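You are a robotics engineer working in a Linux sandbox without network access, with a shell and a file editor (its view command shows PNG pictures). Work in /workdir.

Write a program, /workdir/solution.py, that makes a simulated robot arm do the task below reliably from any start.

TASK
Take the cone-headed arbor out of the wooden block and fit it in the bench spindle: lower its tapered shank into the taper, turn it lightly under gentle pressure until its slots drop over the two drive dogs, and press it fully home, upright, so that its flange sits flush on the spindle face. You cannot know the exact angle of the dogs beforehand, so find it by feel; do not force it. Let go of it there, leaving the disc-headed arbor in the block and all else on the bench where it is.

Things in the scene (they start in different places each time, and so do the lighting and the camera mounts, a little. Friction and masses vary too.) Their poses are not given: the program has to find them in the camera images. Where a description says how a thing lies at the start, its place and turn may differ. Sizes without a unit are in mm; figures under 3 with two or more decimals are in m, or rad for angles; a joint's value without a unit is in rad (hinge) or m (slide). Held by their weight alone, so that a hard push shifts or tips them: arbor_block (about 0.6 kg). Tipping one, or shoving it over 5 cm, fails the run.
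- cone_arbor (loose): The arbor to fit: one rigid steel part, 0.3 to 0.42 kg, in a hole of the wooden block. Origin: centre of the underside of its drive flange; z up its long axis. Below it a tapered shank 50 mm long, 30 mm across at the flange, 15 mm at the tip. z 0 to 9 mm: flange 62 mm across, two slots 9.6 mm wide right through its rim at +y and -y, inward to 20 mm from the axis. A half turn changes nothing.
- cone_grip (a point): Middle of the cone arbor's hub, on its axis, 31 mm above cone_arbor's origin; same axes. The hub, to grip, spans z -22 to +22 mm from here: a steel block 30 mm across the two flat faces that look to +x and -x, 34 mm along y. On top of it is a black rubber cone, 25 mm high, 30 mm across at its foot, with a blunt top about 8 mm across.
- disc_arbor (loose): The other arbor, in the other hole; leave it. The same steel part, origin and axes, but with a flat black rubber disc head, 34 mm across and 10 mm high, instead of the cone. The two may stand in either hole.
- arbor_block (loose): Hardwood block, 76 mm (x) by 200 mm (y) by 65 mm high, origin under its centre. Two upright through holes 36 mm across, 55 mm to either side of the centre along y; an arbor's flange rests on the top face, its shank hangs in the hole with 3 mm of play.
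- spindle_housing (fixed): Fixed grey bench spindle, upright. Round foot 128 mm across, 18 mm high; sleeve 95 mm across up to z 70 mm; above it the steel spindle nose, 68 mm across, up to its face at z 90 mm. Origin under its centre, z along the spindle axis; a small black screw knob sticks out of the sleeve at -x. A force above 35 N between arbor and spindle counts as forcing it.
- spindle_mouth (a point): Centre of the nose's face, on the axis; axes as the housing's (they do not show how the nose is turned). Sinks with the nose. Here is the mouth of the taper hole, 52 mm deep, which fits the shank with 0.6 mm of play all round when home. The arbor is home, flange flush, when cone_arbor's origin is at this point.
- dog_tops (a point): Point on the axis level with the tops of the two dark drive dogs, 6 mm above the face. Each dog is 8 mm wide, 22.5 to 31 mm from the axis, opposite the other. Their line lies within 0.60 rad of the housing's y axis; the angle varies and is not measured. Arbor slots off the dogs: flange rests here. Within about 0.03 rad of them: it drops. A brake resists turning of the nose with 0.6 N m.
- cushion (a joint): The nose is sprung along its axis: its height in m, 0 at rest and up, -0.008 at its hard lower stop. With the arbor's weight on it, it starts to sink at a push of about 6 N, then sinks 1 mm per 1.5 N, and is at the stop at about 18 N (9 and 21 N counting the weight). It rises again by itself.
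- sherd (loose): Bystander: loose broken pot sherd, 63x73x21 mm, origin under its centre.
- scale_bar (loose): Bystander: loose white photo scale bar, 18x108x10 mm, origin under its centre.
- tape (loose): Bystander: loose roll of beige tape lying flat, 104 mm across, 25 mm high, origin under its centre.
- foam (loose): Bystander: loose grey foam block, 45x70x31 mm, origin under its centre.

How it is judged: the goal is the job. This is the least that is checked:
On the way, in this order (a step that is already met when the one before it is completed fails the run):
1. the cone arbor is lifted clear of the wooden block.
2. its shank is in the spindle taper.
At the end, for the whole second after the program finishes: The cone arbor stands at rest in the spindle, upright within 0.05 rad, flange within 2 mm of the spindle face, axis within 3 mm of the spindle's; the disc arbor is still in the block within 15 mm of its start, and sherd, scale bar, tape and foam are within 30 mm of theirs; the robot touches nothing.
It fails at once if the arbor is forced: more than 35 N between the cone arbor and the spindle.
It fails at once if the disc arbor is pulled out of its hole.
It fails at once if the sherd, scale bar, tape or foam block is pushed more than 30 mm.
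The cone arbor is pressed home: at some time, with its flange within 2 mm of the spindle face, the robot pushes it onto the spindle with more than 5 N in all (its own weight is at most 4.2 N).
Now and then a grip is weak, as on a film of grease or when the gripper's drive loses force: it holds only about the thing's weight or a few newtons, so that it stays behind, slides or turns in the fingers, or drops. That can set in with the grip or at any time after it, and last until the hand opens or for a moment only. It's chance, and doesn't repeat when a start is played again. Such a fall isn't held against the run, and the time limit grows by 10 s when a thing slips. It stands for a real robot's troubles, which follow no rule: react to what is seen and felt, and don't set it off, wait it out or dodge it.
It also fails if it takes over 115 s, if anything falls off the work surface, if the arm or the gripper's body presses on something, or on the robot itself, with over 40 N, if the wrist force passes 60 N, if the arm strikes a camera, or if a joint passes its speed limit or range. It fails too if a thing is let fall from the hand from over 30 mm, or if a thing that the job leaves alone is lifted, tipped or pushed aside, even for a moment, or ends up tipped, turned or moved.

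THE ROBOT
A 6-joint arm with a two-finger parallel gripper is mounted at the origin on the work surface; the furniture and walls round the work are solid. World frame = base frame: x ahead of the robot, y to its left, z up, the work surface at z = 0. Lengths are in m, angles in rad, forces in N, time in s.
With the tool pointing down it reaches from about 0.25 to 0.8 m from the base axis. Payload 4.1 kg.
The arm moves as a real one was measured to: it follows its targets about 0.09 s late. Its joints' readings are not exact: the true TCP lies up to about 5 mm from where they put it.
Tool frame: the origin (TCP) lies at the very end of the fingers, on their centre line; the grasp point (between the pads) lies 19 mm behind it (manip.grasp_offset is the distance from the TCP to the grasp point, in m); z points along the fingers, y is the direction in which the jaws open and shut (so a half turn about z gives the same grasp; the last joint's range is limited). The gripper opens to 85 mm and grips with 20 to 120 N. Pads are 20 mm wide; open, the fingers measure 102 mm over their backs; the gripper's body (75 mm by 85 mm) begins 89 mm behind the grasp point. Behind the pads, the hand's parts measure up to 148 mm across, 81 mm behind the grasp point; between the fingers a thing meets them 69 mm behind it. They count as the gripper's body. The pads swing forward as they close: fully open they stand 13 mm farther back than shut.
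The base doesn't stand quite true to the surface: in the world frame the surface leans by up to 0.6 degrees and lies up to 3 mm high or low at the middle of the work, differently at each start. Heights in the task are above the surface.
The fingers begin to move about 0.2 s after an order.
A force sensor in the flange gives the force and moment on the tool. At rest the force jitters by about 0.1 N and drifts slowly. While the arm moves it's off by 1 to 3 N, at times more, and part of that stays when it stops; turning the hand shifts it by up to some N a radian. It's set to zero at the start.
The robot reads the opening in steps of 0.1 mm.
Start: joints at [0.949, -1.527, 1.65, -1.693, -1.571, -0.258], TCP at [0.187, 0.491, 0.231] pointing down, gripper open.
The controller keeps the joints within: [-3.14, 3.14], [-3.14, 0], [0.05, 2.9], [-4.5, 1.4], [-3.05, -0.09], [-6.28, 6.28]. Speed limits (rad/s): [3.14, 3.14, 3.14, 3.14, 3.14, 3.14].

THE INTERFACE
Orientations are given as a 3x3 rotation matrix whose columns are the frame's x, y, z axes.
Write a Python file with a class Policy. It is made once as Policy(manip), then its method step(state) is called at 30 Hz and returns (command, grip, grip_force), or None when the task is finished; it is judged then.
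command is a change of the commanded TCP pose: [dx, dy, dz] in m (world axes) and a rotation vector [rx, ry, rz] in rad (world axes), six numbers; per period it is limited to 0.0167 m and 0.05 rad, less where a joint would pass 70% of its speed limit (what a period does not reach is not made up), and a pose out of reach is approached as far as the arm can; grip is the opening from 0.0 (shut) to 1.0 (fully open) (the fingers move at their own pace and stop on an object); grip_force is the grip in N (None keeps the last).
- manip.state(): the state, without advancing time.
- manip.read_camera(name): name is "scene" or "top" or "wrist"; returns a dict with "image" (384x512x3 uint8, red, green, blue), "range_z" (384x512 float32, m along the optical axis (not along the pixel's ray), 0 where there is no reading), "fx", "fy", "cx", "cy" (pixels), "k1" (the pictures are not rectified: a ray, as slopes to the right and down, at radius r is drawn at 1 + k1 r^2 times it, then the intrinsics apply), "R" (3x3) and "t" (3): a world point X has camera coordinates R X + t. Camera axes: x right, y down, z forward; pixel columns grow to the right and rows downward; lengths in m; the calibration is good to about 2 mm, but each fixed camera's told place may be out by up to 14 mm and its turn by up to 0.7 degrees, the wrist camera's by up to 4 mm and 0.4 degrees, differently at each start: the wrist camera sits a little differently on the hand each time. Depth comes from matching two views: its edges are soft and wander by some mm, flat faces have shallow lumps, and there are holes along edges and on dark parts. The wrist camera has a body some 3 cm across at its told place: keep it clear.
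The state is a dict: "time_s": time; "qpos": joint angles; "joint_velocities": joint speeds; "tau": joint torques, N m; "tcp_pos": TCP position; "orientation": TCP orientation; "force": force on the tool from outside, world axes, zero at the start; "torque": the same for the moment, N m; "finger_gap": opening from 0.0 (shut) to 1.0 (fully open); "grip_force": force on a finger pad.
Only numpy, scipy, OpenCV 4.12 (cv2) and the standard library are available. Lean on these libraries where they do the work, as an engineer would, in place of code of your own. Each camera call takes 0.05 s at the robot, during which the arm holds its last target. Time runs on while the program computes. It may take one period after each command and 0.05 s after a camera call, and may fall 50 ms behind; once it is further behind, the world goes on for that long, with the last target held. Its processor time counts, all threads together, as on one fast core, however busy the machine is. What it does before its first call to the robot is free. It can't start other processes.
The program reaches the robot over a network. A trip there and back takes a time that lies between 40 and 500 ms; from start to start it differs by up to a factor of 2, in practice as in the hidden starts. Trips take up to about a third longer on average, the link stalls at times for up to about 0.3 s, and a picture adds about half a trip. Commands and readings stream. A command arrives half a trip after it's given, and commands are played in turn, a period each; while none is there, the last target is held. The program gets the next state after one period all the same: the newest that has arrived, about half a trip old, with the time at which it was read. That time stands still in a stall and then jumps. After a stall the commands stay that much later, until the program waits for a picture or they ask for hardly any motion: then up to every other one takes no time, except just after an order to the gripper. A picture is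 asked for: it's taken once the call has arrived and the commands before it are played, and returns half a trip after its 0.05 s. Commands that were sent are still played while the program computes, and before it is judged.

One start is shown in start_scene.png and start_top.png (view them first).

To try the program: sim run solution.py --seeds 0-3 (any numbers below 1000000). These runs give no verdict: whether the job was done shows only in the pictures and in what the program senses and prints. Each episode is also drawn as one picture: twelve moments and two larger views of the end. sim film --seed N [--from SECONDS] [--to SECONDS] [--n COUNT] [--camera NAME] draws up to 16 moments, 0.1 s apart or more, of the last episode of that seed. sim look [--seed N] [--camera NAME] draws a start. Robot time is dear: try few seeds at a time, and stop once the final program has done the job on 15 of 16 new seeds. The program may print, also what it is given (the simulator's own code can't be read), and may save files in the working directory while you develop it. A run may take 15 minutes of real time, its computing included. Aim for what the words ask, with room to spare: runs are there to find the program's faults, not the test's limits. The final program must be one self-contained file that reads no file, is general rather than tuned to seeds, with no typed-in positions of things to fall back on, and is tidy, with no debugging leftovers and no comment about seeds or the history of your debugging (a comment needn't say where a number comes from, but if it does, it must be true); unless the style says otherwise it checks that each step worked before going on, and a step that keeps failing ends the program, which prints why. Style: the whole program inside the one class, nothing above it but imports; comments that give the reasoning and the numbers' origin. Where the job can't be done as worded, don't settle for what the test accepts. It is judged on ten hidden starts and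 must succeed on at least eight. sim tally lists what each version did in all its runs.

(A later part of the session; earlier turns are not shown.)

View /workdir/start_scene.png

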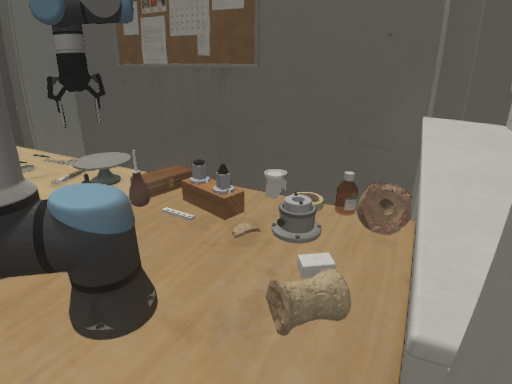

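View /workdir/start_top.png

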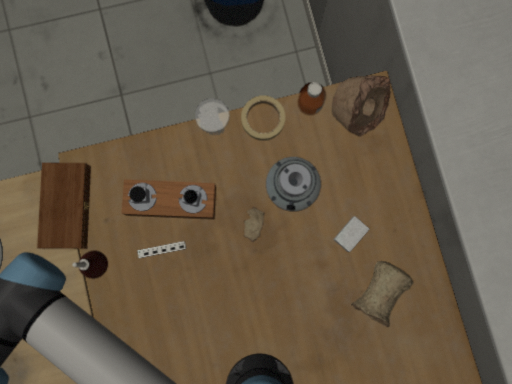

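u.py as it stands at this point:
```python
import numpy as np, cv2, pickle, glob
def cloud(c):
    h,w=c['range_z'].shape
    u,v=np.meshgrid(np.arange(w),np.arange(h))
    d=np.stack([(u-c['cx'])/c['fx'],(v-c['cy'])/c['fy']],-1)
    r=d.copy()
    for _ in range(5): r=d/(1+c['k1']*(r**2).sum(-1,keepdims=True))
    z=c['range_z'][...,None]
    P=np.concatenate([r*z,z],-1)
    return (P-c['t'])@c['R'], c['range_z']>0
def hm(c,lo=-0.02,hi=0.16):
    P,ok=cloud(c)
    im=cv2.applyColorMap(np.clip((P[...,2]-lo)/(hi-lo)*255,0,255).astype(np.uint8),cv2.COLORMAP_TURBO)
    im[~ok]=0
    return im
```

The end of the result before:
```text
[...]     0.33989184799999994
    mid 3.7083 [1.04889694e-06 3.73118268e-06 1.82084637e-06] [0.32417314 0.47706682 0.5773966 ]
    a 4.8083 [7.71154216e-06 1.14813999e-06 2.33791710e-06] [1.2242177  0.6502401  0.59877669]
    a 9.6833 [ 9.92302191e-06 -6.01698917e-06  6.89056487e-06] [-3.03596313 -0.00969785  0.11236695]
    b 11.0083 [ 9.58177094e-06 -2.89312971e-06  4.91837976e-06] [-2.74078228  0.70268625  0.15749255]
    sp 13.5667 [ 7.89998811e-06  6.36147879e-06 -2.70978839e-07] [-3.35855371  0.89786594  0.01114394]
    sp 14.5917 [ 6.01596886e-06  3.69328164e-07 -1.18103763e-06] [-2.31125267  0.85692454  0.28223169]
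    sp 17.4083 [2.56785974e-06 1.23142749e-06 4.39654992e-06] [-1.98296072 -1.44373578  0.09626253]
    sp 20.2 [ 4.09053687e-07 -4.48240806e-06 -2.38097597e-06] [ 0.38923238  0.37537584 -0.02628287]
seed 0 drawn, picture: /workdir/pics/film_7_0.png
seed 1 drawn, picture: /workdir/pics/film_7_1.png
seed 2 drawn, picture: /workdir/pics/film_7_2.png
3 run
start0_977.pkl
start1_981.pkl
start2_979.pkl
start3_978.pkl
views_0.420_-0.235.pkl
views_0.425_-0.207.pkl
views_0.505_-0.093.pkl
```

```bash
cd /workdir; python3 -c "
from u import *
sp,a,b,out=pickle.load(open('d/views_0.505_-0.093.pkl','rb'))
I=[c['image'][...,::-1] for c in out]; H=[hm(c,0.05,0.15) for c in out]
cv2.imwrite('m.png',np.vstack([np.hstack(I[:4]),np.hstack(H[:4]),np.hstack(I[4:]),np.hstack(H[4:])]))"
```

View /workdir/m.png

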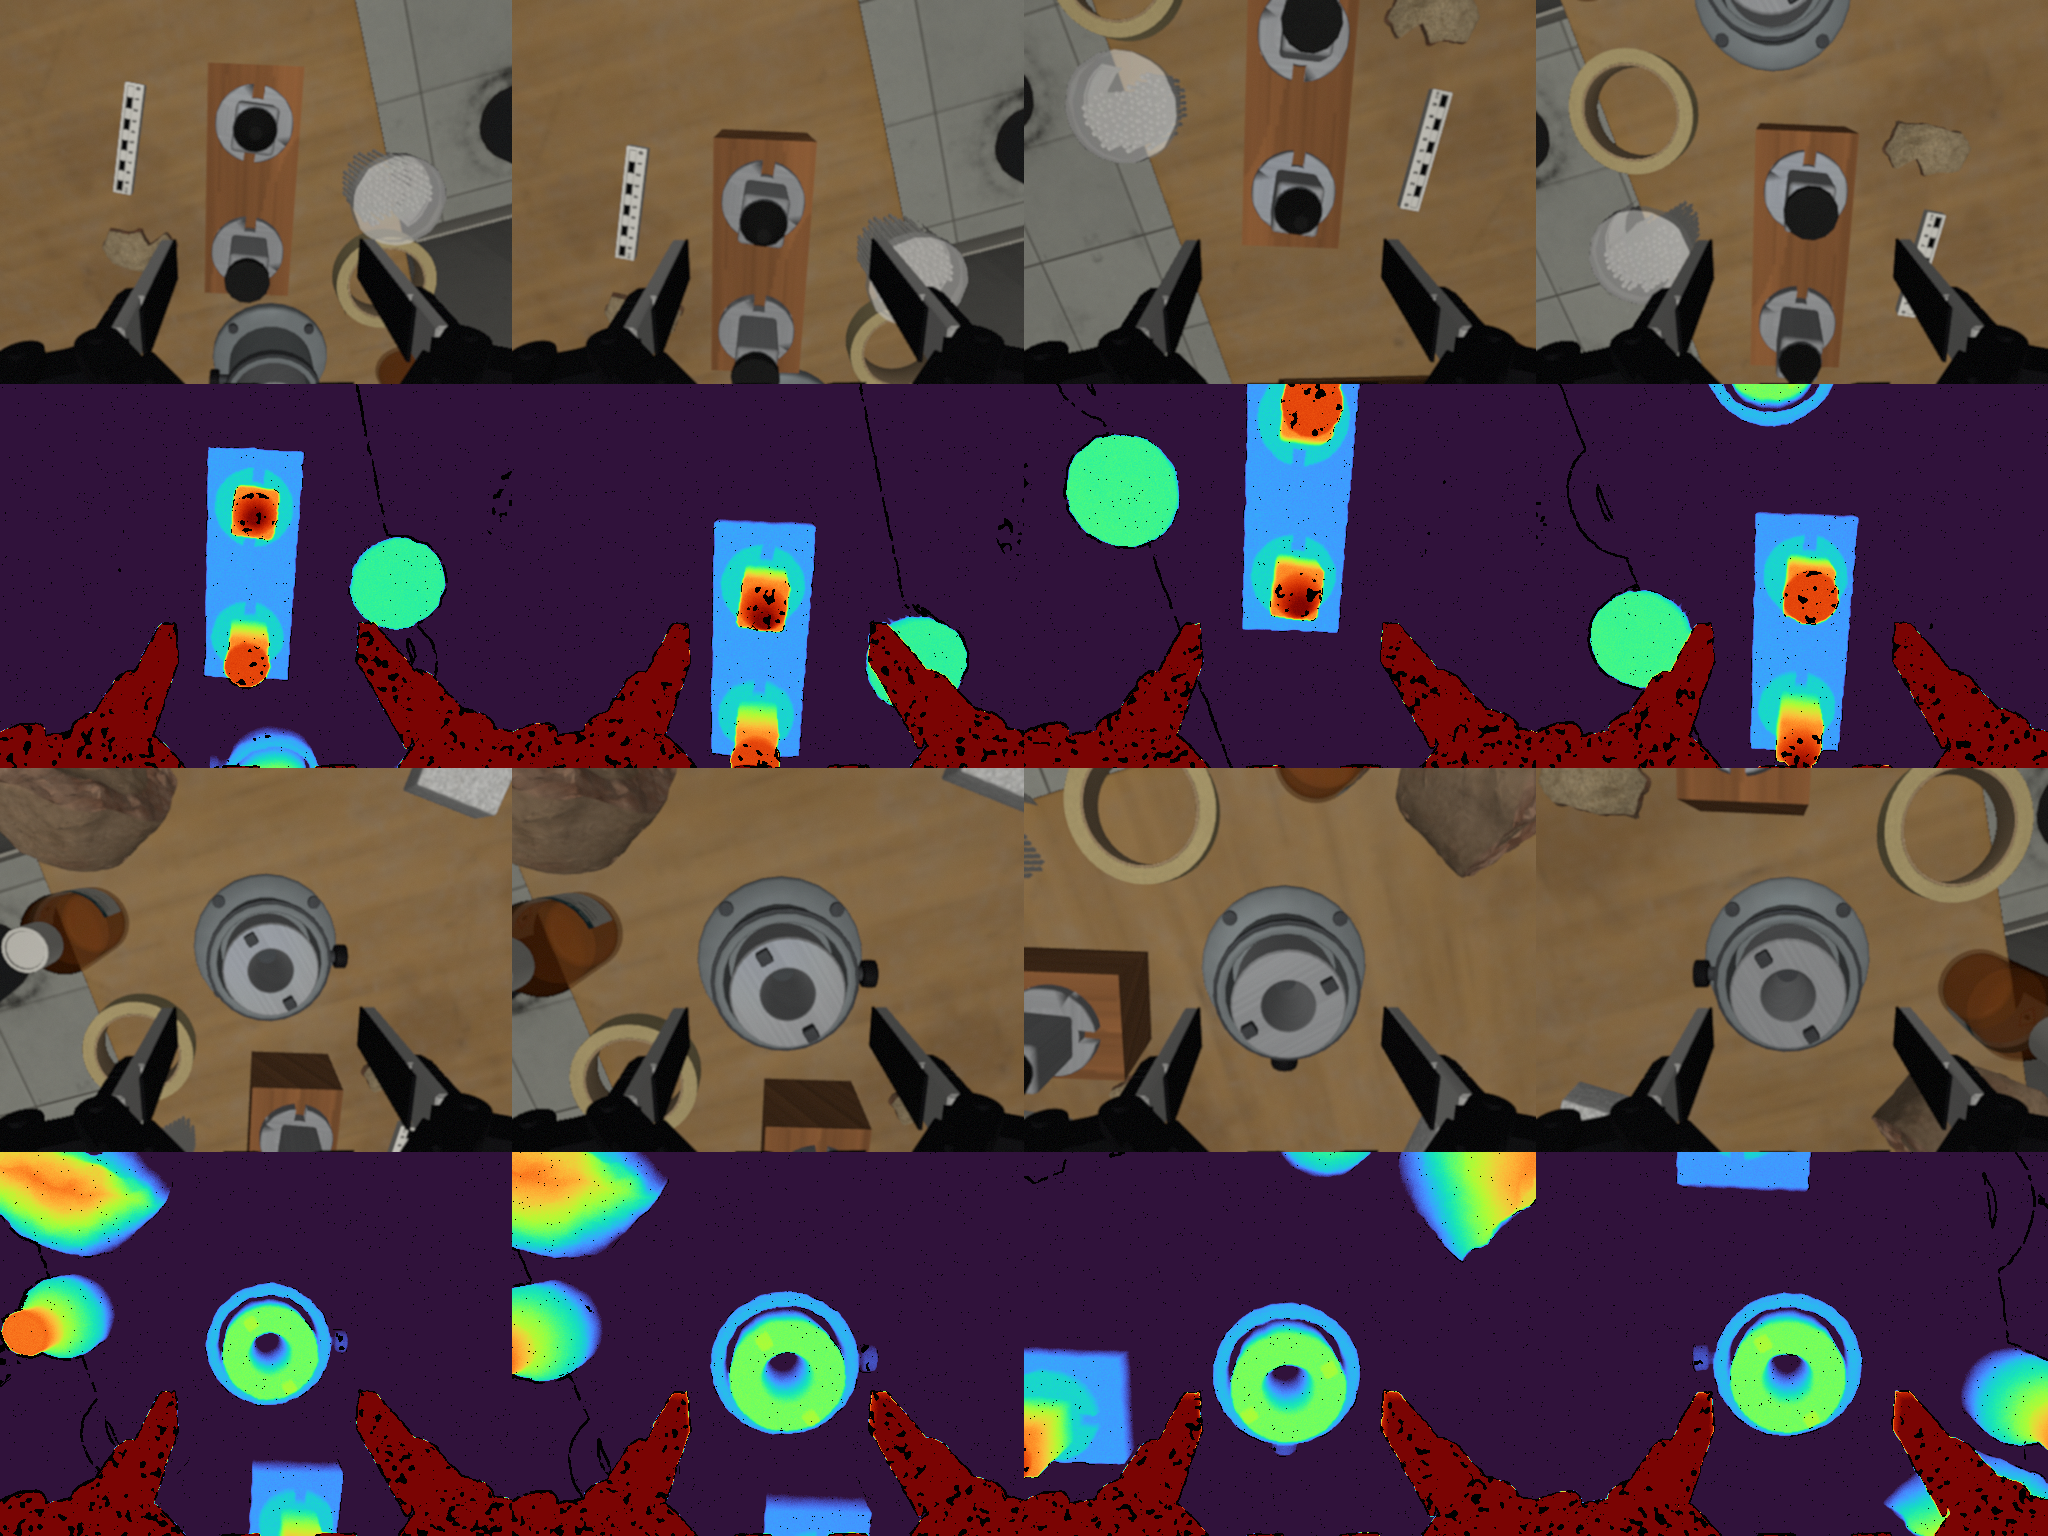

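```bash
cd /workdir; cat > fine.py <<'E'
from u import *
from scipy import ndimage, optimize
import time
np.set_printoptions(precision=2,suppress=True,linewidth=150)
def project(c,X):
    Q=X@c['R'].T+c['t']; d=Q[...,:2]/Q[...,2:]
    d=d*(1+c['k1']*(d**2).sum(-1,keepdims=True))
    return d*[c['fx'],c['fy']]+[c['cx'],c['cy']]
def sample(c,img,X):
    uv=project(c,X); return ndimage.map_coordinates(img,[uv[...,1],uv[...,0]],order=1,mode='nearest')
def plane(P,co,tol):
    A=np.c_[P[:,:2],np.ones(len(P))]
    for t in tol:
        k=abs(P[:,2]-A@co)<t
        co=np.linalg.lstsq(A[k],P[k,2],rcond=None)[0]
    return co,(P[:,2]-A@co)[k].std()
ims=[]
for f in sorted(glob.glob('d/views*')):
    sp,a,b,out=pickle.load(open(f,'rb')); print(f)
    row=[]
    for c in out:
        P,ok=cloud(c); P=P[ok]
        co,sd=plane(P[::5],np.zeros(3),(.015,.006,.003,.002))
        cen={'sp':sp,'a':a,'b':b,'mid':a}[c['name']]
        h=P[:,2]-P[:,:2]@co[:2]-co[2]; r=np.linalg.norm(P[:,:2]-cen,axis=1)
        print(c['name'],'tilt mrad',co[:2]*1e3,'z',round((co[:2]@cen+co[2])*1e3,2),'sd',round(sd*1e3,2),end=' ')
        z0=0.09 if c['name']=='sp' else 0.074
        k=(r<.05)&(abs(h-z0)<.004); z=np.median(P[k,2]); print('h',round(np.median(h[k])*1e3,2),'z',round(z*1e3,2),end=' ')
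        if c['name']=='sp':
            c0=P[k,:2].mean(0)
            g=cv2.GaussianBlur(np.log(c['image'].astype(np.float32).mean(2)+5),(0,0),.7)
            t=np.linspace(0,2*np.pi,90,endpoint=False); n=np.c_[np.cos(t),np.sin(t),0*t]
            for R,sg in((.0156,1),(.034,-1)):
                def cost(x):
                    X=np.r_[x[:2]*1e-3,z]+n*x[2]*1e-3
                    return -np.mean(np.tanh(3*sg*(sample(c,g,X+n*.0007)-sample(c,g,X-n*.0007))))
                x0=min(([c0[0]*1e3+i,c0[1]*1e3+j,R*1e3] for i in range(-4,5) for j in range(-4,5)),key=lambda x:cost(np.array(x)))
                o=optimize.minimize(cost,x0,method='Nelder-Mead',options=dict(initial_simplex=np.array(x0)+np.r_[np.zeros((1,3)),np.eye(3)*.5],xatol=.01))
                print(o.x,round(o.fun,2),end=' ')
            cen=o.x[:2]*1e-3
        else:
            k=(r<.04)&(h>.11)&(h<.16); print('top',np.percentile(h[k],[50,90,98])*1e3,end='')
        print()
        g=np.arange(-120,121)*.0004; X,Y=np.meshgrid(g,g); uv=project(c,np.stack([X+cen[0],-Y+cen[1],X*0+z],-1)).astype(np.float32)
        row.append(cv2.remap(c['image'],uv[...,0],uv[...,1],cv2.INTER_CUBIC)[...,::-1])
    ims.append(np.hstack(row))
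cv2.imwrite('m.png',np.vstack(ims))
E
python3 fine.py
```

View /workdir/m.png

```text
d/views_0.420_-0.235.pkl
mid tilt mrad [8.15 6.65] z 2.07 sd 0.76 h 73.94 z 75.9 top [126.96 140.7  143.27]
a tilt mrad [8.22 7.11] z 2.13 sd 0.74 h 73.9 z 75.95 top [126.92 141.25 143.32]
a tilt mrad [6.7 7.4] z 2.11 sd 0.73 h 73.94 z 75.9 top [126.79 140.47 143.3 ]
b tilt mrad [6.6  6.24] z 1.1 sd 0.75 h 73.92 z 74.86 top [127.74 128.78 129.29]
sp tilt mrad [4.52 2.8 ] z -1.45 sd 0.75 h 89.93 z 88.42 [ 408.86 -238.27   15.79] -0.88 [ 409.03 -238.43   33.42] -0.59 
sp tilt mrad [4.44 2.88] z -1.47 sd 0.71 h 89.95 z 88.42 [ 408.9  -238.18   15.88] -0.91 [ 408.83 -237.65   33.72] -0.65 
sp tilt mrad [5.02 2.02] z -1.46 sd 0.71 h 89.97 z 88.45 [ 408.36 -241.93   15.95] -0.81 [ 408.53 -241.46   33.55] -0.74 
sp tilt mrad [5.85 2.42] z -1.47 sd 0.72 h 89.95 z 88.42 [ 411.9  -242.54   15.96] -0.8 [ 411.9  -241.92   33.38] -0.66 
d/views_0.425_-0.207.pkl
mid tilt mrad [-6.61 -2.87] z 0.78 sd 0.76 h 74.11 z 74.88 top [127.9  129.03 129.64]
a tilt mrad [-6.63 -3.48] z 0.71 sd 0.74 h 74.17 z 74.91 top [128.03 129.   129.55]
a tilt mrad [1.13 0.43] z 0.74 sd 0.75 h 74.19 z 74.93 top [128.12 129.13 129.66]
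b tilt mrad [1.2  1.78] z 0.96 sd 0.74 h 74.22 z 75.15 top [128.98 142.09 143.67]
sp tilt mrad [-0.57 -2.78] z 1.24 sd 0.74 h 90.24 z 91.52 [ 437.58 -224.75   15.99] -0.76 [ 437.64 -225.3    33.48] -0.58 
sp tilt mrad [-0.63 -2.84] z 1.36 sd 0.7 h 90.24 z 91.65 [ 437.31 -224.81   16.06] -0.81 [ 437.37 -225.35   33.4 ] -0.62 
sp tilt mrad [-6.6  -0.86] z 1.34 sd 0.71 h 90.22 z 91.5 [ 434.11 -223.76   16.1 ] -0.79 [ 434.49 -223.84   33.61] -0.63 
sp tilt mrad [-8.42 -6.58] z 1.32 sd 0.72 h 90.21 z 91.59 [ 433.07 -227.12   16.01] -0.85 [ 433.05 -226.47   33.66] -0.67 
d/views_0.505_-0.093.pkl
mid tilt mrad [-2.59  3.34] z 6.06 sd 0.77 h 73.93 z 80.02 top [127.91 140.72 143.28]
a tilt mrad [-2.57  4.02] z 6.25 sd 0.74 h 74.0 z 80.28 top [126.36 140.89 143.09]
a tilt mrad [13.35  7.25] z 6.25 sd 0.74 h 73.91 z 80.02 top [126.19 141.46 143.4 ]
b tilt mrad [13.17  6.01] z 5.52 sd 0.75 h 73.94 z 79.38 top [127.74 128.77 129.3 ]
sp tilt mrad [12.74  4.5 ] z 4.76 sd 0.74 h 89.94 z 94.59 [497.4  -91.75  15.94] -0.88 [497.59 -92.09  33.29] -0.64 
sp tilt mrad [12.54  4.66] z 4.73 sd 0.71 h 89.98 z 94.6 [496.97 -91.8   16.  ] -0.91 [497.05 -91.81  33.41] -0.69 
sp tilt mrad [ 3.16 10.73] z 4.74 sd 0.71 h 89.98 z 94.68 [496.97 -94.84  15.97] -0.82 [497.13 -94.44  33.59] -0.69 
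sp tilt mrad [-3.24  1.31] z 4.74 sd 0.7 h 89.97 z 94.72 [499.93 -94.86  16.01] -0.8 [499.94 -94.42  33.51] -0.62
```

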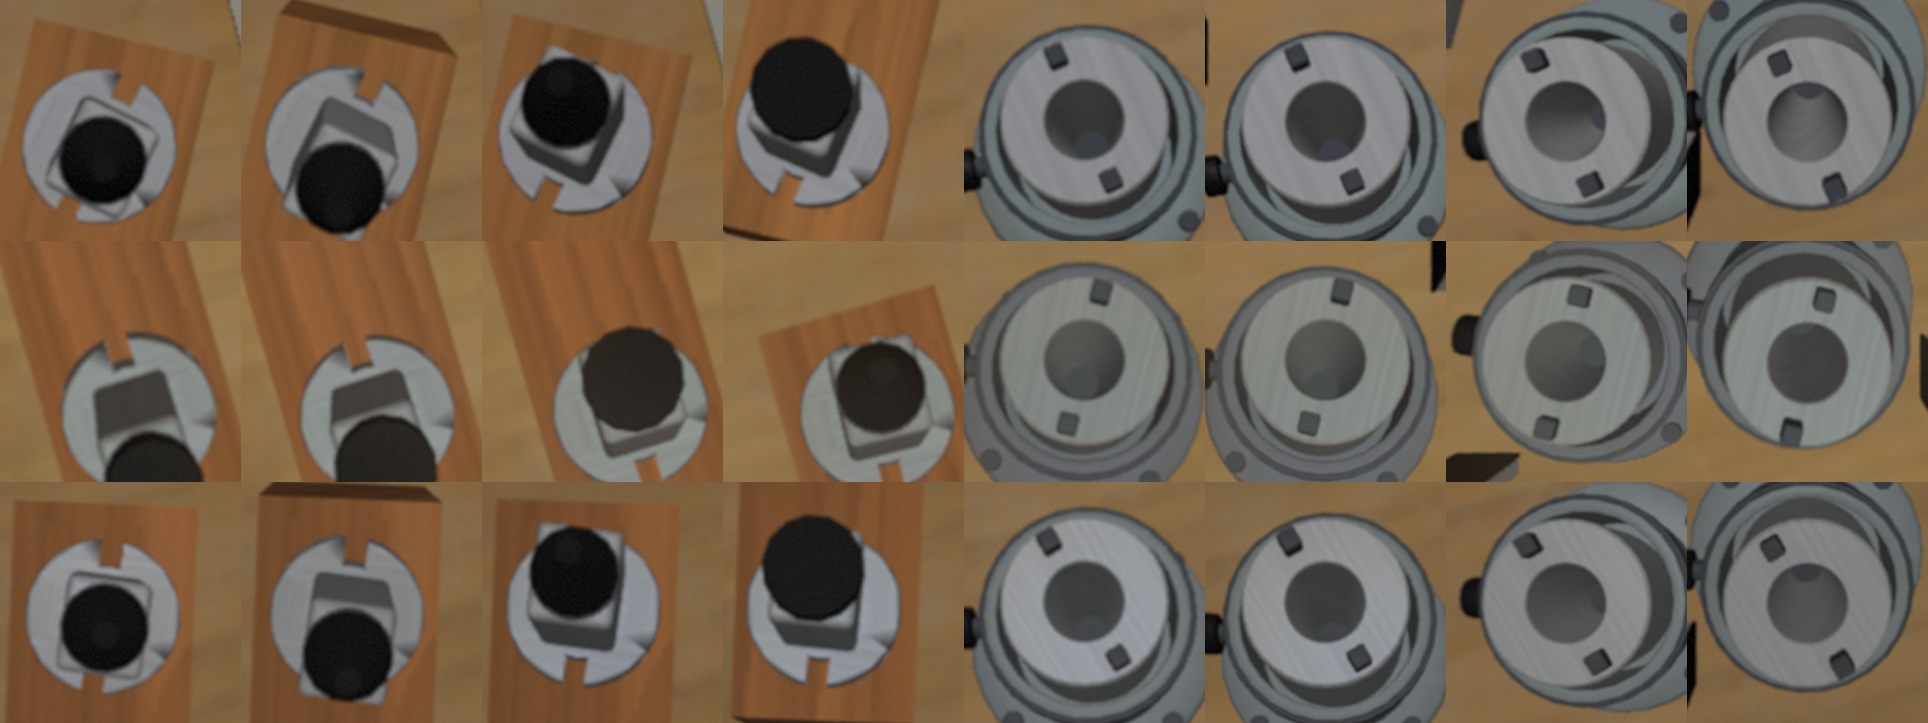

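```bash
cd /workdir; cat > solution.py <<'E'
import cv2
import numpy as np
from scipy import ndimage, optimize
from scipy.spatial.transform import Rotation


class Policy:
    """Moves the cone-headed arbor from the block into the bench spindle."""

    DT = 1 / 30
    Z = np.array([0.0, 0.0, 1.0])
    FACE = 0.090
    DOGS = 0.006
    BLOCK = 0.065
    SHANK = 0.050
    PRELOAD, SPRING = 9.0, 1500.0
    TIP_Z = 0.015
    SQUEEZE = 60.0
    OPEN = 0.75

    def __init__(self, manip):
        cv2.setNumThreads(1)
        self.manip = manip
        self.job = None
        self.grip = 1.0
        self.rays = {}
        self.mount_fix = np.eye(4)
        self.forces = []
        self.tare = np.zeros(3)

    def step(self, state):
        self.state = state
        self.forces = self.forces[-5:] + [np.array(state["force"])]
        if self.job is None:
            self.hand = self.felt_hand()
            self.yaw = np.arctan2(self.hand[1, 0], self.hand[0, 0])
            self.job = self.work()
        try:
            command = next(self.job, None)
        except RuntimeError as reason:
            print("Gave up:", reason)
            return None
        return None if command is None else (command, self.grip, self.SQUEEZE)

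    def note(self, *a):
        pass

    # ------------------------------------------------------------------ the job

    def work(self):
        spindle_xy, heads = self.survey()
        yield from self.measure_spindle(spindle_xy)
        arbor = yield from self.find_cone(heads)
        pressed = False
        for _ in range(6):
            in_spindle = self.in_spindle(arbor)
            if (yield from self.grasp(arbor)):
                if in_spindle or (yield from self.fetch(arbor)):
                    pressed = (yield from self.seat()) or pressed
            yield from self.let_go()
            arbor = yield from self.find_again()
            if pressed and self.is_home(arbor):
                print("The arbor is home.")
                return
        raise RuntimeError("the arbor is not home after six grips")

    def measure_spindle(self, xy):
        yield from self.move(self.shifted(self.hand, 0.03 * self.Z))
        yield from self.move(self.pointing(np.r_[xy, 0.22], self.Z, -np.pi / 2), yaw=-np.pi / 2)
        mouth = self.see_spindle((yield from self.look()), xy)[0]
        views = []
        for yaw in (-np.pi / 2, np.pi / 2):
            yield from self.move(self.pointing(mouth + 0.035 * self.Z, self.Z, yaw), yaw=yaw)
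            camera = yield from self.look()
            views.append(self.see_spindle(camera, mouth[:2]))
        (mouth1, up1, dogs1), (mouth2, up2, dogs2) = views
        self.note('views', views)
        if np.linalg.norm(mouth1 - mouth2) > 0.018:
            raise RuntimeError("the two views of the spindle disagree")
        self.mouth = (mouth1 + mouth2) / 2
        self.up = self.unit(up1 + up2)
        self.dogs = np.angle(np.exp(2j * dogs1) + np.exp(2j * dogs2)) / 2 % np.pi
        turn = self.swing(up2, self.up)
        fix = self.pose(turn, self.mouth - turn @ mouth2)
        self.mount_fix = np.linalg.inv(camera["pose"]) @ fix @ camera["pose"]
        self.camera_on_hand = np.linalg.inv(self.hand) @ fix @ camera["pose"]

    def find_cone(self, heads):
        yield from self.move(self.with_height(self.hand, 0.20))
        line = heads[1] - heads[0]
        yaw = np.arctan2(line[1], line[0]) % np.pi
        back = 0.03 * np.array([np.cos(yaw), np.sin(yaw)])
        yield from self.move(self.pointing(np.r_[heads.mean(0) - back, 0.22], self.Z, yaw))
        points = self.cloud((yield from self.look()))
        plane = self.fit_surface(points)
        height = self.height_above(points, plane)
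        tops = []
        for xy in heads:
            head = (np.linalg.norm(points[:, :2] - xy, axis=1) < 0.05) & (height > 0.112) & (height < 0.16)
            if head.sum() < 100:
                raise RuntimeError("an arbor's head is not where the top camera put it")
            tops.append((np.percentile(height[head], 96), points[head, :2].mean(0)))
        (disc_top, self.disc_xy), (cone_top, xy) = sorted(tops, key=lambda top: top[0])
        self.note('tops', tops)
        if cone_top - disc_top < 0.005:
            raise RuntimeError("cannot tell the cone from the disc")
        self.hole = np.r_[xy, xy @ plane[:2] + plane[2] + self.BLOCK]
        arbor = yield from self.look_for_standing(self.hole)
        if arbor is None:
            raise RuntimeError("cannot make out the cone arbor in the block")
        self.hole = arbor[:3, 3]
        return arbor

    def look_for_standing(self, seat):
        yield from self.move(self.with_height(self.hand, max(self.hand[2, 3], seat[2] + 0.105)))
        yield from self.move(self.pointing(seat + 0.105 * self.Z, self.Z, self.yaw))
        points = self.cloud((yield from self.look()))
        up = self.unit(np.r_[-self.fit_surface(points)[:2], 1])
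        rel = points - seat
        near = (np.hypot(rel[:, 0], rel[:, 1]) < 0.042) & (rel[:, 2] > 0.005) & (rel[:, 2] < 0.092)
        guesses = [self.pose(self.turn(self.Z * a), seat + dz * self.Z)
                   for a in np.arange(0, np.pi, 0.15) for dz in (0, self.DOGS)]
        arbor = self.fit_arbor(points[near], guesses)
        if arbor is not None and arbor[:3, 2] @ up > np.cos(0.025):
            arbor = self.aligned(arbor, up)
        return arbor

    def find_again(self):
        seats = sorted((self.mouth, self.hole), key=lambda p: np.linalg.norm(p[:2] - self.hand[:2, 3]))
        for seat in seats:
            arbor = yield from self.look_for_standing(seat)
            if arbor is not None:
                return arbor
        raise RuntimeError("the arbor is lost")

    def grasp(self, arbor):
        yaw = np.arctan2(arbor[1, 1], arbor[0, 1]) % np.pi
        axis = arbor[:3, 2]
        goal = self.pointing(arbor[:3, 3] + self.TIP_Z * axis, axis, yaw)
        self.grip = self.OPEN
        yield from self.move(self.shifted(goal, 0.085 * axis))
        yield from self.move(self.shifted(goal, 0.010 * axis), speed=0.12)
        yield from self.zero_force()
        yield from self.creep(-axis, 0.010, 0.02, 0.004, lambda: self.force() @ axis > 8)
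        self.grip = 0.0
        yield from self.wait_for_fingers()
        self.held = np.linalg.inv(self.hand) @ arbor
        return self.holding()

    def holding(self):
        return 0.026 < self.state["finger_gap"] * 0.085 < 0.037

    def check_grip(self):
        """Measures the arbor in the hand; returns how far it has slid (m) and tipped (rad), or None."""
        camera = yield from self.look()
        points = self.apply(np.linalg.inv(self.hand), self.cloud(camera))
        x, y, z = points.T
        finger = (abs(y) > 0.013) & (abs(x) < 0.014) & (z < 0.002)
        near = (abs(x) < 0.06) & (abs(y) < 0.034) & (z > -0.06) & (z < 0.06) & ~finger
        pivot = np.array([0, 0, -self.manip.grasp_offset])
        guesses = []
        for tip in (0, -0.12, 0.12, -0.25, 0.25):
            turn = self.turn([0, tip, 0])
            for slide in np.arange(-0.008, 0.04, 0.003):
                guesses.append(self.pose(turn, pivot - turn @ pivot) @ self.shifted(self.held, -slide * self.held[:3, 2]))
        seen = self.fit_arbor(points[near], guesses)
        if seen is None:
            return None
        slid = np.linalg.norm(seen[:3, 3] - self.held[:3, 3])
        tipped = np.arccos(np.clip(seen[:3, 2] @ self.held[:3, 2], -1, 1))
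        self.note('grip', slid, tipped, seen[:3, 3], seen[:3, 2], seen[:3, 1])
        self.held = self.aligned(seen, self.held[:3, 2]) if tipped < 0.02 else seen
        return slid, tipped

    def fetch(self, arbor):
        axis = arbor[:3, 2]
        start = self.hand
        yield from self.move(self.shifted(start, 0.025 * axis), speed=0.1)
        slip = yield from self.check_grip()
        if slip is None or slip[0] > 0.003 or slip[1] > 0.04:
            print("The arbor slipped on lifting; setting it back.")
            yield from self.set_down(self.hole, axis)
            return False
        yield from self.move(self.shifted(start, 0.135 * axis), speed=0.2)
        yield from self.move(self.hand_for(self.mouth + 0.110 * self.up, self.dogs - 0.15))
        yield from self.move(self.hand_for(self.mouth + 0.090 * self.up, self.dogs - 0.15))
        slip = yield from self.check_grip()
        if slip is None or not self.holding():
            print("The arbor has dropped.")
            return False
        yield from self.move(self.hand_for(self.mouth + 0.060 * self.up, self.dogs - 0.15), speed=0.1)
        yield from self.zero_force()
        yield from self.lower(0.060 - 0.012, 0.03, 0.007)
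        return True

    def set_down(self, seat, axis):
        yield from self.zero_force()
        depth = ((self.hand @ self.held)[:3, 3] - seat) @ axis
        yield from self.creep(-axis, max(depth - 0.001, 0), 0.02, 0.003, lambda: self.force() @ axis > 6)

    def lower(self, depth, speed, lead, push=5.0):
        goal = self.hand[:3, 3] @ self.up - depth
        for _ in range(25):
            yield from self.creep(-self.up, self.hand[:3, 3] @ self.up - goal, speed, lead,
                                  lambda: self.push() > push or np.linalg.norm(self.side_force()) > 5)
            if np.linalg.norm(self.side_force()) > 4:
                yield from self.move(self.shifted(self.hand, 0.0003 * self.unit(self.side_force())))
                yield from self.settle()
                self.note('side', self.force())
            elif self.push() > push or self.hand[:3, 3] @ self.up < goal + 1e-4:
                return
        raise RuntimeError("the shank binds in the taper")

    def flange_height(self):
        return ((self.hand @ self.held)[:3, 3] - self.mouth) @ self.up

    def press(self, force, floor):
        yield from self.lower(self.flange_height() - floor, 0.008, 0.002, force - 1)
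        self.note('press', self.flange_height(), self.force())
        return self.push() > force - 2

    def seat(self):
        yield from self.zero_force()
        if not (yield from self.press(12.0, -0.006)):
            return False
        touch = self.flange_height() + (self.push() - self.PRELOAD) / self.SPRING
        self.note('touch', touch)
        if touch > self.DOGS / 2:
            if not (yield from self.feel_for_dogs()):
                return False
        if not (yield from self.press(14.0, -0.008)):
            return False
        touch = self.flange_height() + (self.push() - self.PRELOAD) / self.SPRING
        self.note('touch', touch)
        yield from self.wait(0.3)
        yield from self.move(self.shifted(self.hand, (touch - self.flange_height()) * self.up), speed=0.015)
        return touch < 0.002

    def feel_for_dogs(self):
        loaded = self.push()
        axis_point = (self.hand @ self.held)[:3, 3]
        start, yaw0 = self.hand, self.yaw
        offset = (self.dogs - self.arbor_yaw() + np.pi / 2) % np.pi - np.pi / 2
        way = 1 if offset >= 0 else -1
        angle = 0.0

        def turned(a):
            turn = self.turn(self.up * a)
            return self.pose(turn, axis_point - turn @ axis_point) @ start

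        for goal in (offset + way * 0.12, offset - way * 0.12):
            way = np.sign(goal - angle)
            while True:
                felt = Rotation.from_matrix(self.felt_hand()[:3, :3] @ start[:3, :3].T).as_rotvec() @ self.up
                if self.push() < loaded - 6:
                    self.note('drop', felt, angle, offset, self.force())
                    yield from self.move(turned(felt + way * 0.022), spin=0.1)
                    yield from self.settle()
                    return True
                if way * (goal - felt) < 0.002:
                    break
                if way * (angle - felt) < 0.03:
                    angle += way * min(0.07 * self.DT, way * (goal - angle))
                yield from self.send(turned(angle))
        return False

    def arbor_yaw(self):
        arbor = self.hand @ self.held
        return np.arctan2(arbor[1, 1], arbor[0, 1])

    def let_go(self):
        self.grip = self.OPEN
        yield from self.wait_for_fingers()
        yield from self.move(self.shifted(self.hand, -0.085 * self.hand[:3, 2]), speed=0.15)

    def in_spindle(self, arbor):
        return np.linalg.norm(arbor[:2, 3] - self.mouth[:2]) < 0.01

    def is_home(self, arbor):
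        self.note('final', arbor[:3, 3] - self.mouth, arbor[:3, 2] - self.up)
        return (self.in_spindle(arbor) and abs((arbor[:3, 3] - self.mouth) @ self.up) < 0.0015
                and arbor[:3, 2] @ self.up > np.cos(0.04))

    def hand_for(self, origin, yaw):
        options = [self.pose(self.swing(self.Z, self.up) @ self.turn(self.Z * (yaw - np.pi / 2 + half)), origin)
                   @ np.linalg.inv(self.held) for half in (0, np.pi)]
        return max(options, key=lambda hand: hand[1, 0])

    # ------------------------------------------------------------------ motion

    def send(self, hand):
        command = np.r_[hand[:3, 3] - self.hand[:3, 3],
                        Rotation.from_matrix(hand[:3, :3] @ self.hand[:3, :3].T).as_rotvec()]
        self.hand = hand
        self.yaw = self.yaw_of(hand)
        yield command

    def yaw_of(self, hand):
        x = self.swing(-hand[:3, 2], self.Z) @ hand[:3, 0]
        return self.yaw + (np.arctan2(x[1], x[0]) - self.yaw + np.pi) % (2 * np.pi) - np.pi

    def wait(self, seconds):
        for _ in range(round(seconds / self.DT)):
            yield np.zeros(6)

    def move(self, goal, speed=0.3, spin=1.3, yaw=None):
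        start, yaw0 = self.hand, self.yaw
        yaw = self.yaw_of(goal) if yaw is None else yaw
        turn = abs(yaw - yaw0) + np.linalg.norm(goal[:3, 2] - start[:3, 2])
        way = np.linalg.norm(goal[:3, 3] - start[:3, 3])
        seconds = max(np.pi / 2 * max(way / speed, turn / spin), np.sqrt(way * 4), np.sqrt(turn))
        count = int(np.ceil(seconds / self.DT))
        for i in range(1, count + 1):
            s = (1 - np.cos(np.pi * i / count)) / 2
            mix = start + s * (goal - start)
            yield from self.send(self.pointing(mix[:3, 3], self.unit(-mix[:3, 2]), yaw0 + s * (yaw - yaw0)))

    def settle(self):
        for _ in range(60):
            felt = self.felt_hand()
            if (np.linalg.norm(felt[:3, 3] - self.hand[:3, 3]) < 0.00015
                    and np.abs(felt[:3, :3] - self.hand[:3, :3]).max() < 0.001
                    and np.abs(self.state["joint_velocities"]).max() < 0.01):
                break
            yield np.zeros(6)
        else:
            self.note('unsettled', felt - self.hand)
        yield from self.wait(0.1)

    def creep(self, way, distance, speed, lead, stop):
        start, sent = self.hand, 0.0
        while not stop():
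            felt = (self.state["tcp_pos"] - start[:3, 3]) @ way
            if felt > distance - 0.0002:
                break
            sent = max(sent, min(sent + speed * self.DT, felt + lead, distance))
            yield from self.send(self.shifted(start, sent * way))
        yield from self.settle()

    def wait_for_fingers(self):
        yield from self.wait(0.3)
        first, gaps = self.state["finger_gap"], []
        for _ in range(75):
            gaps.append((self.state["time_s"], self.state["finger_gap"]))
            now, gap = gaps[-1]
            still = [t for t, g in gaps if abs(g - gap) < 0.003]
            if now - min(still) > 0.2 and (abs(gap - first) > 0.05 or abs(gap - self.grip) < 0.03):
                return
            yield np.zeros(6)

    def felt_hand(self):
        return self.pose(Rotation.from_matrix(self.state["orientation"]).as_matrix(), self.state["tcp_pos"])

    def zero_force(self):
        yield from self.settle()
        yield from self.wait(0.1)
        self.tare = np.mean(self.forces, axis=0)

    def force(self):
        return np.mean(self.forces[-2:], axis=0) - self.tare

    def push(self):
        return self.force() @ self.up

    def side_force(self):
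        return self.force() - self.push() * self.up

    # ------------------------------------------------------------------ vision

    def picture(self, name):
        camera = dict(self.manip.read_camera(name), name=name)
        camera["pose"] = np.linalg.inv(self.pose(camera["R"], camera["t"]))
        if name == "wrist":
            camera["pose"] = camera["pose"] @ self.mount_fix
        return camera

    def look(self):
        yield from self.wait(0.25)
        camera = self.picture("wrist")
        yield np.zeros(6)
        return camera

    @staticmethod
    def intrinsics(camera):
        matrix = np.array([[camera["fx"], 0, camera["cx"]], [0, camera["fy"], camera["cy"]], [0, 0, 1]])
        return matrix, np.array([camera["k1"], 0, 0, 0])

    def cloud(self, camera):
        depth = camera["range_z"]
        if camera["name"] not in self.rays:
            pixels = np.indices(depth.shape)[::-1].reshape(2, -1).T.astype(np.float32)
            slopes = cv2.undistortPoints(pixels[:, None], *self.intrinsics(camera))[:, 0]
            self.rays[camera["name"]] = np.c_[slopes, np.ones(len(slopes))]
        depth = depth.ravel()
        return self.apply(camera["pose"], self.rays[camera["name"]][depth > 0] * depth[depth > 0, None])

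    def sample(self, camera, image, points):
        local = self.apply(np.linalg.inv(camera["pose"]), points.reshape(-1, 3))
        slopes = local[:, :2] / local[:, 2:]
        slopes *= 1 + camera["k1"] * (slopes ** 2).sum(1, keepdims=True)
        rows, cols = slopes[:, 1] * camera["fy"] + camera["cy"], slopes[:, 0] * camera["fx"] + camera["cx"]
        return ndimage.map_coordinates(image, [rows, cols], order=1, mode="nearest").reshape(points.shape[:-1])

    def fit_surface(self, points, gates=(0.02, 0.008, 0.004, 0.002)):
        points, plane = points[::11], np.zeros(3)
        for gate in gates:
            on = points[abs(self.height_above(points, plane)) < gate]
            if len(on) < 200:
                raise RuntimeError("the work surface is not in view")
            plane = np.linalg.lstsq(np.c_[on[:, :2], np.ones(len(on))], on[:, 2], rcond=None)[0]
        return plane

    @staticmethod
    def height_above(points, plane):
        return points[:, 2] - points[:, :2] @ plane[:2] - plane[2]

    def survey(self):
        points = self.cloud(self.picture("top"))
        reach = np.hypot(points[:, 0], points[:, 1])
        points = points[(reach > 0.2) & (reach < 0.9) & (points[:, 2] > -0.05) & (points[:, 2] < 0.25)]
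        height = self.height_above(points, self.fit_surface(points, (0.04, 0.02, 0.01, 0.006, 0.005)))
        cell, corner = 0.003, points[:, :2].min(0)
        cells = ((points[:, :2] - corner) / cell).astype(int)
        relief = np.full(cells.max(0) + 1, -1, np.float32)
        np.maximum.at(relief, tuple(cells.T), height.astype(np.float32))
        relief = np.where(relief < -0.5, cv2.dilate(relief, np.ones((3, 3))), relief)

        radius = np.hypot(*np.mgrid[-21:22, -21:22]) * cell
        match = 0
        for inner, outer, low, high in ((0, 0.009, -2, 0.078), (0.019, 0.031, 0.080, 0.102),
                                        (0.037, 0.045, 0.058, 0.082), (0.053, 0.062, 0.008, 0.030)):
            ring = ((radius >= inner) & (radius < outer)).astype(np.float32)
            match += cv2.filter2D(((relief > low) & (relief < high)).astype(np.float32), -1, ring / ring.sum()) / 4
        if match.max() < 0.6:
            raise RuntimeError("the top camera shows no spindle")
        spindle = corner + (np.array(np.unravel_index(match.argmax(), match.shape)) + 0.5) * cell

        _, _, stats, centres = cv2.connectedComponentsWithStats(((relief > 0.097) & (relief < 0.17)).astype(np.uint8))
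        heads = [corner + (centre[::-1] + 0.5) * cell
                 for centre, area in zip(centres, stats[:, cv2.CC_STAT_AREA]) if 20 < area < 300]
        x, y = np.mgrid[-0.06:0.06:21j, -0.09:0.09:31j].reshape(2, -1)
        wood = (abs(x) < 0.031) & (np.hypot(x, abs(y) - 0.055) > 0.028)
        best, pair = 0.65, None
        for i, a in enumerate(heads):
            for b in heads[:i]:
                if abs(np.linalg.norm(a - b) - 0.110) > 0.018:
                    continue
                along = self.unit(a - b)
                spots = (a + b) / 2 + np.outer(y, along) + np.outer(x, [along[1], -along[0]])
                level = ndimage.map_coordinates(relief, ((spots - corner) / cell - 0.5).T, order=0, cval=-1)
                score = (np.mean(abs(level[wood] - self.BLOCK) < 0.016) + np.mean(level[abs(x) > 0.05] < 0.04)) / 2
                if score > best:
                    best, pair = score, np.array([a, b])
        if pair is None:
            raise RuntimeError("the top camera shows no block with two arbors")
        return spindle, pair

    def see_spindle(self, camera, xy):
        points = self.cloud(camera)
        plane = self.fit_surface(points)
        height = self.height_above(points, plane)
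        near = np.linalg.norm(points[:, :2] - xy, axis=1) < 0.07
        face = near & (abs(height - self.FACE) < 0.002)
        if face.sum() < 1000:
            raise RuntimeError("the wrist camera shows no spindle face")
        centre = np.median(points[face], axis=0)
        grey = cv2.GaussianBlur(np.log(camera["image"].mean(2, dtype=np.float32) + 5), (0, 0), 0.7)
        angles = np.linspace(0, 2 * np.pi, 72, endpoint=False)
        out = np.c_[np.cos(angles), np.sin(angles), 0 * angles]

        def blur(circle):
            rim = centre + np.r_[circle[:2], 0] / 1000 + out * circle[2] / 1000
            inside, outside = self.sample(camera, grey, np.array([rim - 0.0007 * out, rim + 0.0007 * out]))
            return -np.mean(np.tanh(3 * (outside - inside)))

        guess = np.array(min(([i, j, 15.8] for i in range(-5, 6) for j in range(-5, 6)), key=lambda c: blur(np.array(c))))
        fit = optimize.minimize(blur, guess, method="Nelder-Mead",
                                options={"initial_simplex": guess + np.r_[np.zeros((1, 3)), np.eye(3) / 2], "xatol": 0.02})
        self.note('mouth', fit.x, fit.fun)
        if fit.fun > -0.15 or abs(fit.x[2] - 15.8) > 1:
            raise RuntimeError("the mouth of the taper cannot be made out")
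        mouth = centre + np.r_[fit.x[:2], 0] / 1000
        rel = points[near] - mouth
        dogs = rel[(abs(np.hypot(rel[:, 0], rel[:, 1]) - 0.027) < 0.005) & (abs(height[near] - self.FACE - self.DOGS) < 0.003)]
        dog_line = np.angle(np.sum((dogs[:, 0] + 1j * dogs[:, 1]) ** 2)) / 2
        self.note('dogs', len(dogs), dog_line)
        return mouth, self.unit(np.r_[-plane[:2], 1]), dog_line

    @staticmethod
    def arbor_distance(points):
        x, y, z = np.moveaxis(points, -1, 0) * 1000
        r, x, y = np.hypot(x, y), abs(x), abs(y)
        flange = np.maximum.reduce([r - 31, abs(z - 4.5) - 4.5, np.minimum(4.8 - x, y - 20)])
        hub = np.maximum.reduce([x - 15, y - 17, z - 53, 4 - z])
        cone = np.maximum.reduce([(r - 15 + 0.44 * (z - 53)) * 0.915, r - 15, z - 78, 45 - z])
        shank = np.maximum.reduce([r - 15 - 0.15 * z, z - 4, -50 - z])
        return np.minimum.reduce([flange, hub, cone, shank])

    def fit_arbor(self, points, guesses):
        if len(points) < 500:
            return None
        few = points[::len(points) // 400]

        def support(pose, cloud, gate):
            return np.clip(1 - (self.arbor_distance(self.apply(np.linalg.inv(pose), cloud)) / gate) ** 2, 0, 1).sum()

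        def refine(pose, cloud, gates):
            for gate in gates:
                local = self.apply(np.linalg.inv(pose), cloud)
                local = local[abs(self.arbor_distance(local)) < 2 * gate]
                if len(local) < 20:
                    break
                fit = optimize.least_squares(
                    lambda v: self.arbor_distance((local - v[:3] / 1000) @ self.turn(v[3:] / 30)),
                    np.zeros(6), loss="cauchy", f_scale=gate / 3, max_nfev=10, ftol=1e-4)
                pose = pose @ self.pose(self.turn(fit.x[3:] / 30), fit.x[:3] / 1000)
            return pose

        starts = sorted(guesses, key=lambda pose: -support(pose, few, 4))[:3]
        best = max((refine(pose, few, (4, 2)) for pose in starts), key=lambda pose: support(pose, few, 1.5))
        best = refine(best, points[::max(1, len(points) // 2000)], (1.5,))
        self.note('fit', len(points), support(best, points, 1.5), best[:3, 3], best[:3, 2], np.arctan2(best[1, 1], best[0, 1]))
        return best if support(best, points, 1.5) > 1200 else None

    # ------------------------------------------------------------------ geometry

    @staticmethod
    def unit(vector):
        return vector / np.linalg.norm(vector)

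    @staticmethod
    def turn(rotvec):
        return Rotation.from_rotvec(rotvec).as_matrix()

    def swing(self, a, b):
        normal = np.cross(a, b)
        return self.turn(normal / np.sinc(np.arctan2(np.linalg.norm(normal), a @ b) / np.pi))

    @staticmethod
    def pose(rotation, position):
        pose = np.eye(4)
        pose[:3, :3], pose[:3, 3] = rotation, position
        return pose

    @staticmethod
    def apply(pose, points):
        return points @ pose[:3, :3].T + pose[:3, 3]

    def shifted(self, pose, shift):
        return self.pose(pose[:3, :3], pose[:3, 3] + shift)

    def with_height(self, pose, z):
        return self.pose(pose[:3, :3], np.r_[pose[:2, 3], z])

    def aligned(self, arbor, axis):
        hub = arbor[:3, 3] + 0.025 * arbor[:3, 2]
        return self.pose(self.swing(arbor[:3, 2], axis) @ arbor[:3, :3], hub - 0.025 * axis)

    def pointing(self, position, up, yaw):
        c, s = np.cos(yaw), np.sin(yaw)
        return self.pose(self.swing(self.Z, up) @ np.array([[c, s, 0], [s, -c, 0], [0, 0, -1]]), position)
E
cat > off.py <<'E'
import pickle,glob,time,numpy as np
from solution import Policy
np.set_printoptions(precision=4,suppress=True,linewidth=170)
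for f in sorted(glob.glob('d/views*')):
    sp,a,b,out=pickle.load(open(f,'rb')); print(f)
    p=Policy(None); p.note=print
    def cam(c): 
        c=dict(c,name='wrist'); c['pose']=np.linalg.inv(p.pose(c['R'],c['t']))@p.mount_fix; return c
    t=time.process_time()
    m1,u1,d1=p.see_spindle(cam(out[5]),sp); c=cam(out[7]); m2,u2,d2=p.see_spindle(c,sp)
    print('t',time.process_time()-t)
    turn=p.swing(u2,p.unit(u1+u2)); fix=p.pose(turn,(m1+m2)/2-turn@m2); p.mount_fix=np.linalg.inv(c['pose'])@fix@c['pose']
    print((m1+m2)/2,p.see_spindle(cam(out[6]),sp),p.see_spindle(cam(out[4]),sp))
    for i,xy in((0,a),(1,a),(2,a),(3,b)):
        t=time.process_time()
        P=p.cloud(cam(out[i])); pl=p.fit_surface(P); h=p.height_above(P,pl)
        k=(np.linalg.norm(P[:,:2]-xy,axis=1)<.05)&(h>.112)&(h<.16); xy=P[k,:2].mean(0)
        seat=np.r_[xy,xy@pl[:2]+pl[2]+.065]; rel=P-seat
        near=(np.hypot(rel[:,0],rel[:,1])<.042)&(rel[:,2]>.005)&(rel[:,2]<.092)
        p.fit_arbor(P[near],[p.pose(p.turn(p.Z*a_),seat) for a_ in np.arange(0,np.pi,.15)])
        print('   ',seat,-pl[:2],np.percentile(h[k],96),time.process_time()-t)
E
OMP_NUM_THREADS=1 OPENBLAS_NUM_THREADS=1 python3 off.py
```

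```text
d/views_0.420_-0.235.pkl
mouth [ 0.2272  1.7754 15.8717] -0.9127284288406372
dogs 395 -1.1508061828332636
mouth [-0.2809 -1.6653 15.9478] -0.7969914674758911
dogs 388 -1.149242553205042
t 0.41727992599999975
mouth [-1.8571 -0.2608 15.9745] -0.8075068593025208
dogs 363 -1.1496285311696086
mouth [-0.1614  2.1664 15.781 ] -0.8751454949378967
dogs 266 -1.1469887771449914
[ 0.4104 -0.2404  0.0884] (array([ 0.4105, -0.2404,  0.0885]), array([-0.0051, -0.0027,  1.    ]), np.float64(-1.1496285311696086)) (array([ 0.4104, -0.2404,  0.0884]), array([-0.0053, -0.0026,  1.    ]), np.float64(-1.1469887771449914))
fit 4163 2983.969416609273 [0.515  0.2012 0.0672] [-0.0074  0.001   1.    ] -2.0323946209720485
    [0.5143 0.2032 0.0669] [-0.0072 -0.0066] 0.14274791044960827 0.19522815100000024
fit 5069 3376.6248829205138 [0.5171 0.2028 0.067 ] [-0.0203 -0.0082  0.9998] 2.689562190495802
    [0.5159 0.2064 0.067 ] [-0.0075 -0.0071] 0.1428784793121172 0.44616248700000005
fit 5059 3759.3636866747593 [0.5161 0.2027 0.0674] [-0.0013 -0.0249  0.9997] -2.0367860893692815
    [0.5169 0.1971 0.0669] [-0.0073 -0.0073] 0.14284366097104947 0.22068749200000015
fit 5158 2837.7917705352197 [0.4896 0.0952 0.0659] [-0.0064 -0.0053  1.    ] -1.9883351545151973
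    [0.4895 0.092  0.066 ] [-0.0074 -0.0061] 0.12913986753064366 0.20772403799999983
d/views_0.425_-0.207.pkl
mouth [-0.2608  1.5847 16.0547] -0.8086825013160706
dogs 438 1.3209317097126023
mouth [ 0.8569 -1.5329 15.9902] -0.8541088104248047
dogs 385 1.326726802181042
t 0.49144096300000006
mouth [-2.1354 -0.1865 16.084 ] -0.791268527507782
dogs 420 1.3230097992882754
mouth [-0.3699  1.3666 16.0182] -0.7610836029052734
dogs 300 1.3251974010669239
[ 0.4352 -0.226   0.0916] (array([ 0.4353, -0.2259,  0.0916]), array([0.0046, 0.0048, 1.    ]), np.float64(1.3230097992882754)) (array([ 0.4353, -0.226 ,  0.0915]), array([0.0045, 0.0049, 1.    ]), np.float64(1.3251974010669239))
fit 4171 2187.2395724219523 [0.4751 0.0816 0.0661] [-0.0062  0.0221  0.9997] -2.8125151919473197
    [0.4756 0.0851 0.0658] [0.0026 0.0007] 0.1293525270250259 0.2036302009999993
fit 5416 2695.08480243924 [0.4739 0.0817 0.0661] [-0.0056  0.0124  0.9999] -2.8134473254553063
    [0.4749 0.0841 0.0658] [0.0028 0.0013] 0.12932331937892355 0.36642684500000033
fit 5333 2730.855990357349 [0.4757 0.0813 0.0661] [ 0.0032 -0.0036  1.    ] 1.8808266060927288
    [0.4762 0.0788 0.0658] [0.0028 0.0016] 0.1294590426232966 0.1905306290000004
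fit 5255 3811.0594148236214 [0.4477 0.1874 0.0665] [ 0.0019 -0.0143  0.9999] 1.8204561201076126
    [0.4476 0.1834 0.066 ] [0.0027 0.0003] 0.1432585836115533 0.2059944920000003
d/views_0.505_-0.093.pkl
mouth [-0.0401  1.9729 16.0062] -0.9080128073692322
dogs 400 -1.034424690603041
mouth [-0.127  -2.1243 16.0124] -0.8029922842979431
dogs 389 -1.02528300227149
t 0.30389262100000014
mouth [-1.986  -0.2858 15.981 ] -0.821831464767456
dogs 381 -1.0238802442140902
mouth [ 0.0509  1.886  15.9332] -0.87668377161026
dogs 286 -1.037770168724904
[ 0.4984 -0.0933  0.0947] (array([ 0.4985, -0.0933,  0.0947]), array([-0.0048, -0.0029,  1.    ]), np.float64(-1.0238802442140902)) (array([ 0.4985, -0.0934,  0.0947]), array([-0.0049, -0.0029,  1.    ]), np.float64(-1.037770168724904))
fit 4308 3032.3154525808823 [0.4837 0.1708 0.0714] [-0.0037  0.0009  1.    ] -1.7071774702529692
    [0.4833 0.1723 0.0711] [-0.0052 -0.005 ] 0.14280576587396254 0.17741880200000004
fit 5128 3852.0192831611876 [0.4845 0.1706 0.0715] [-0.0076  0.0103  0.9999] -1.6960428249429778
    [0.484  0.176  0.0712] [-0.0054 -0.0055] 0.14263693950234835 0.22671635699999992
fit 5157 3957.4976181452457 [0.4849 0.1719 0.0714] [-0.0026 -0.0196  0.9998] -1.719044801571546
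    [0.4861 0.1662 0.0712] [-0.0055 -0.0056] 0.1429951567618295 0.18404733999999934
fit 5291 2595.7900476739637 [0.4757 0.0597 0.0705] [-0.009  -0.0102  0.9999] 3.0156964449957995
    [0.4773 0.0579 0.0705] [-0.0053 -0.0043] 0.12908277672221366 0.19328563499999962
```

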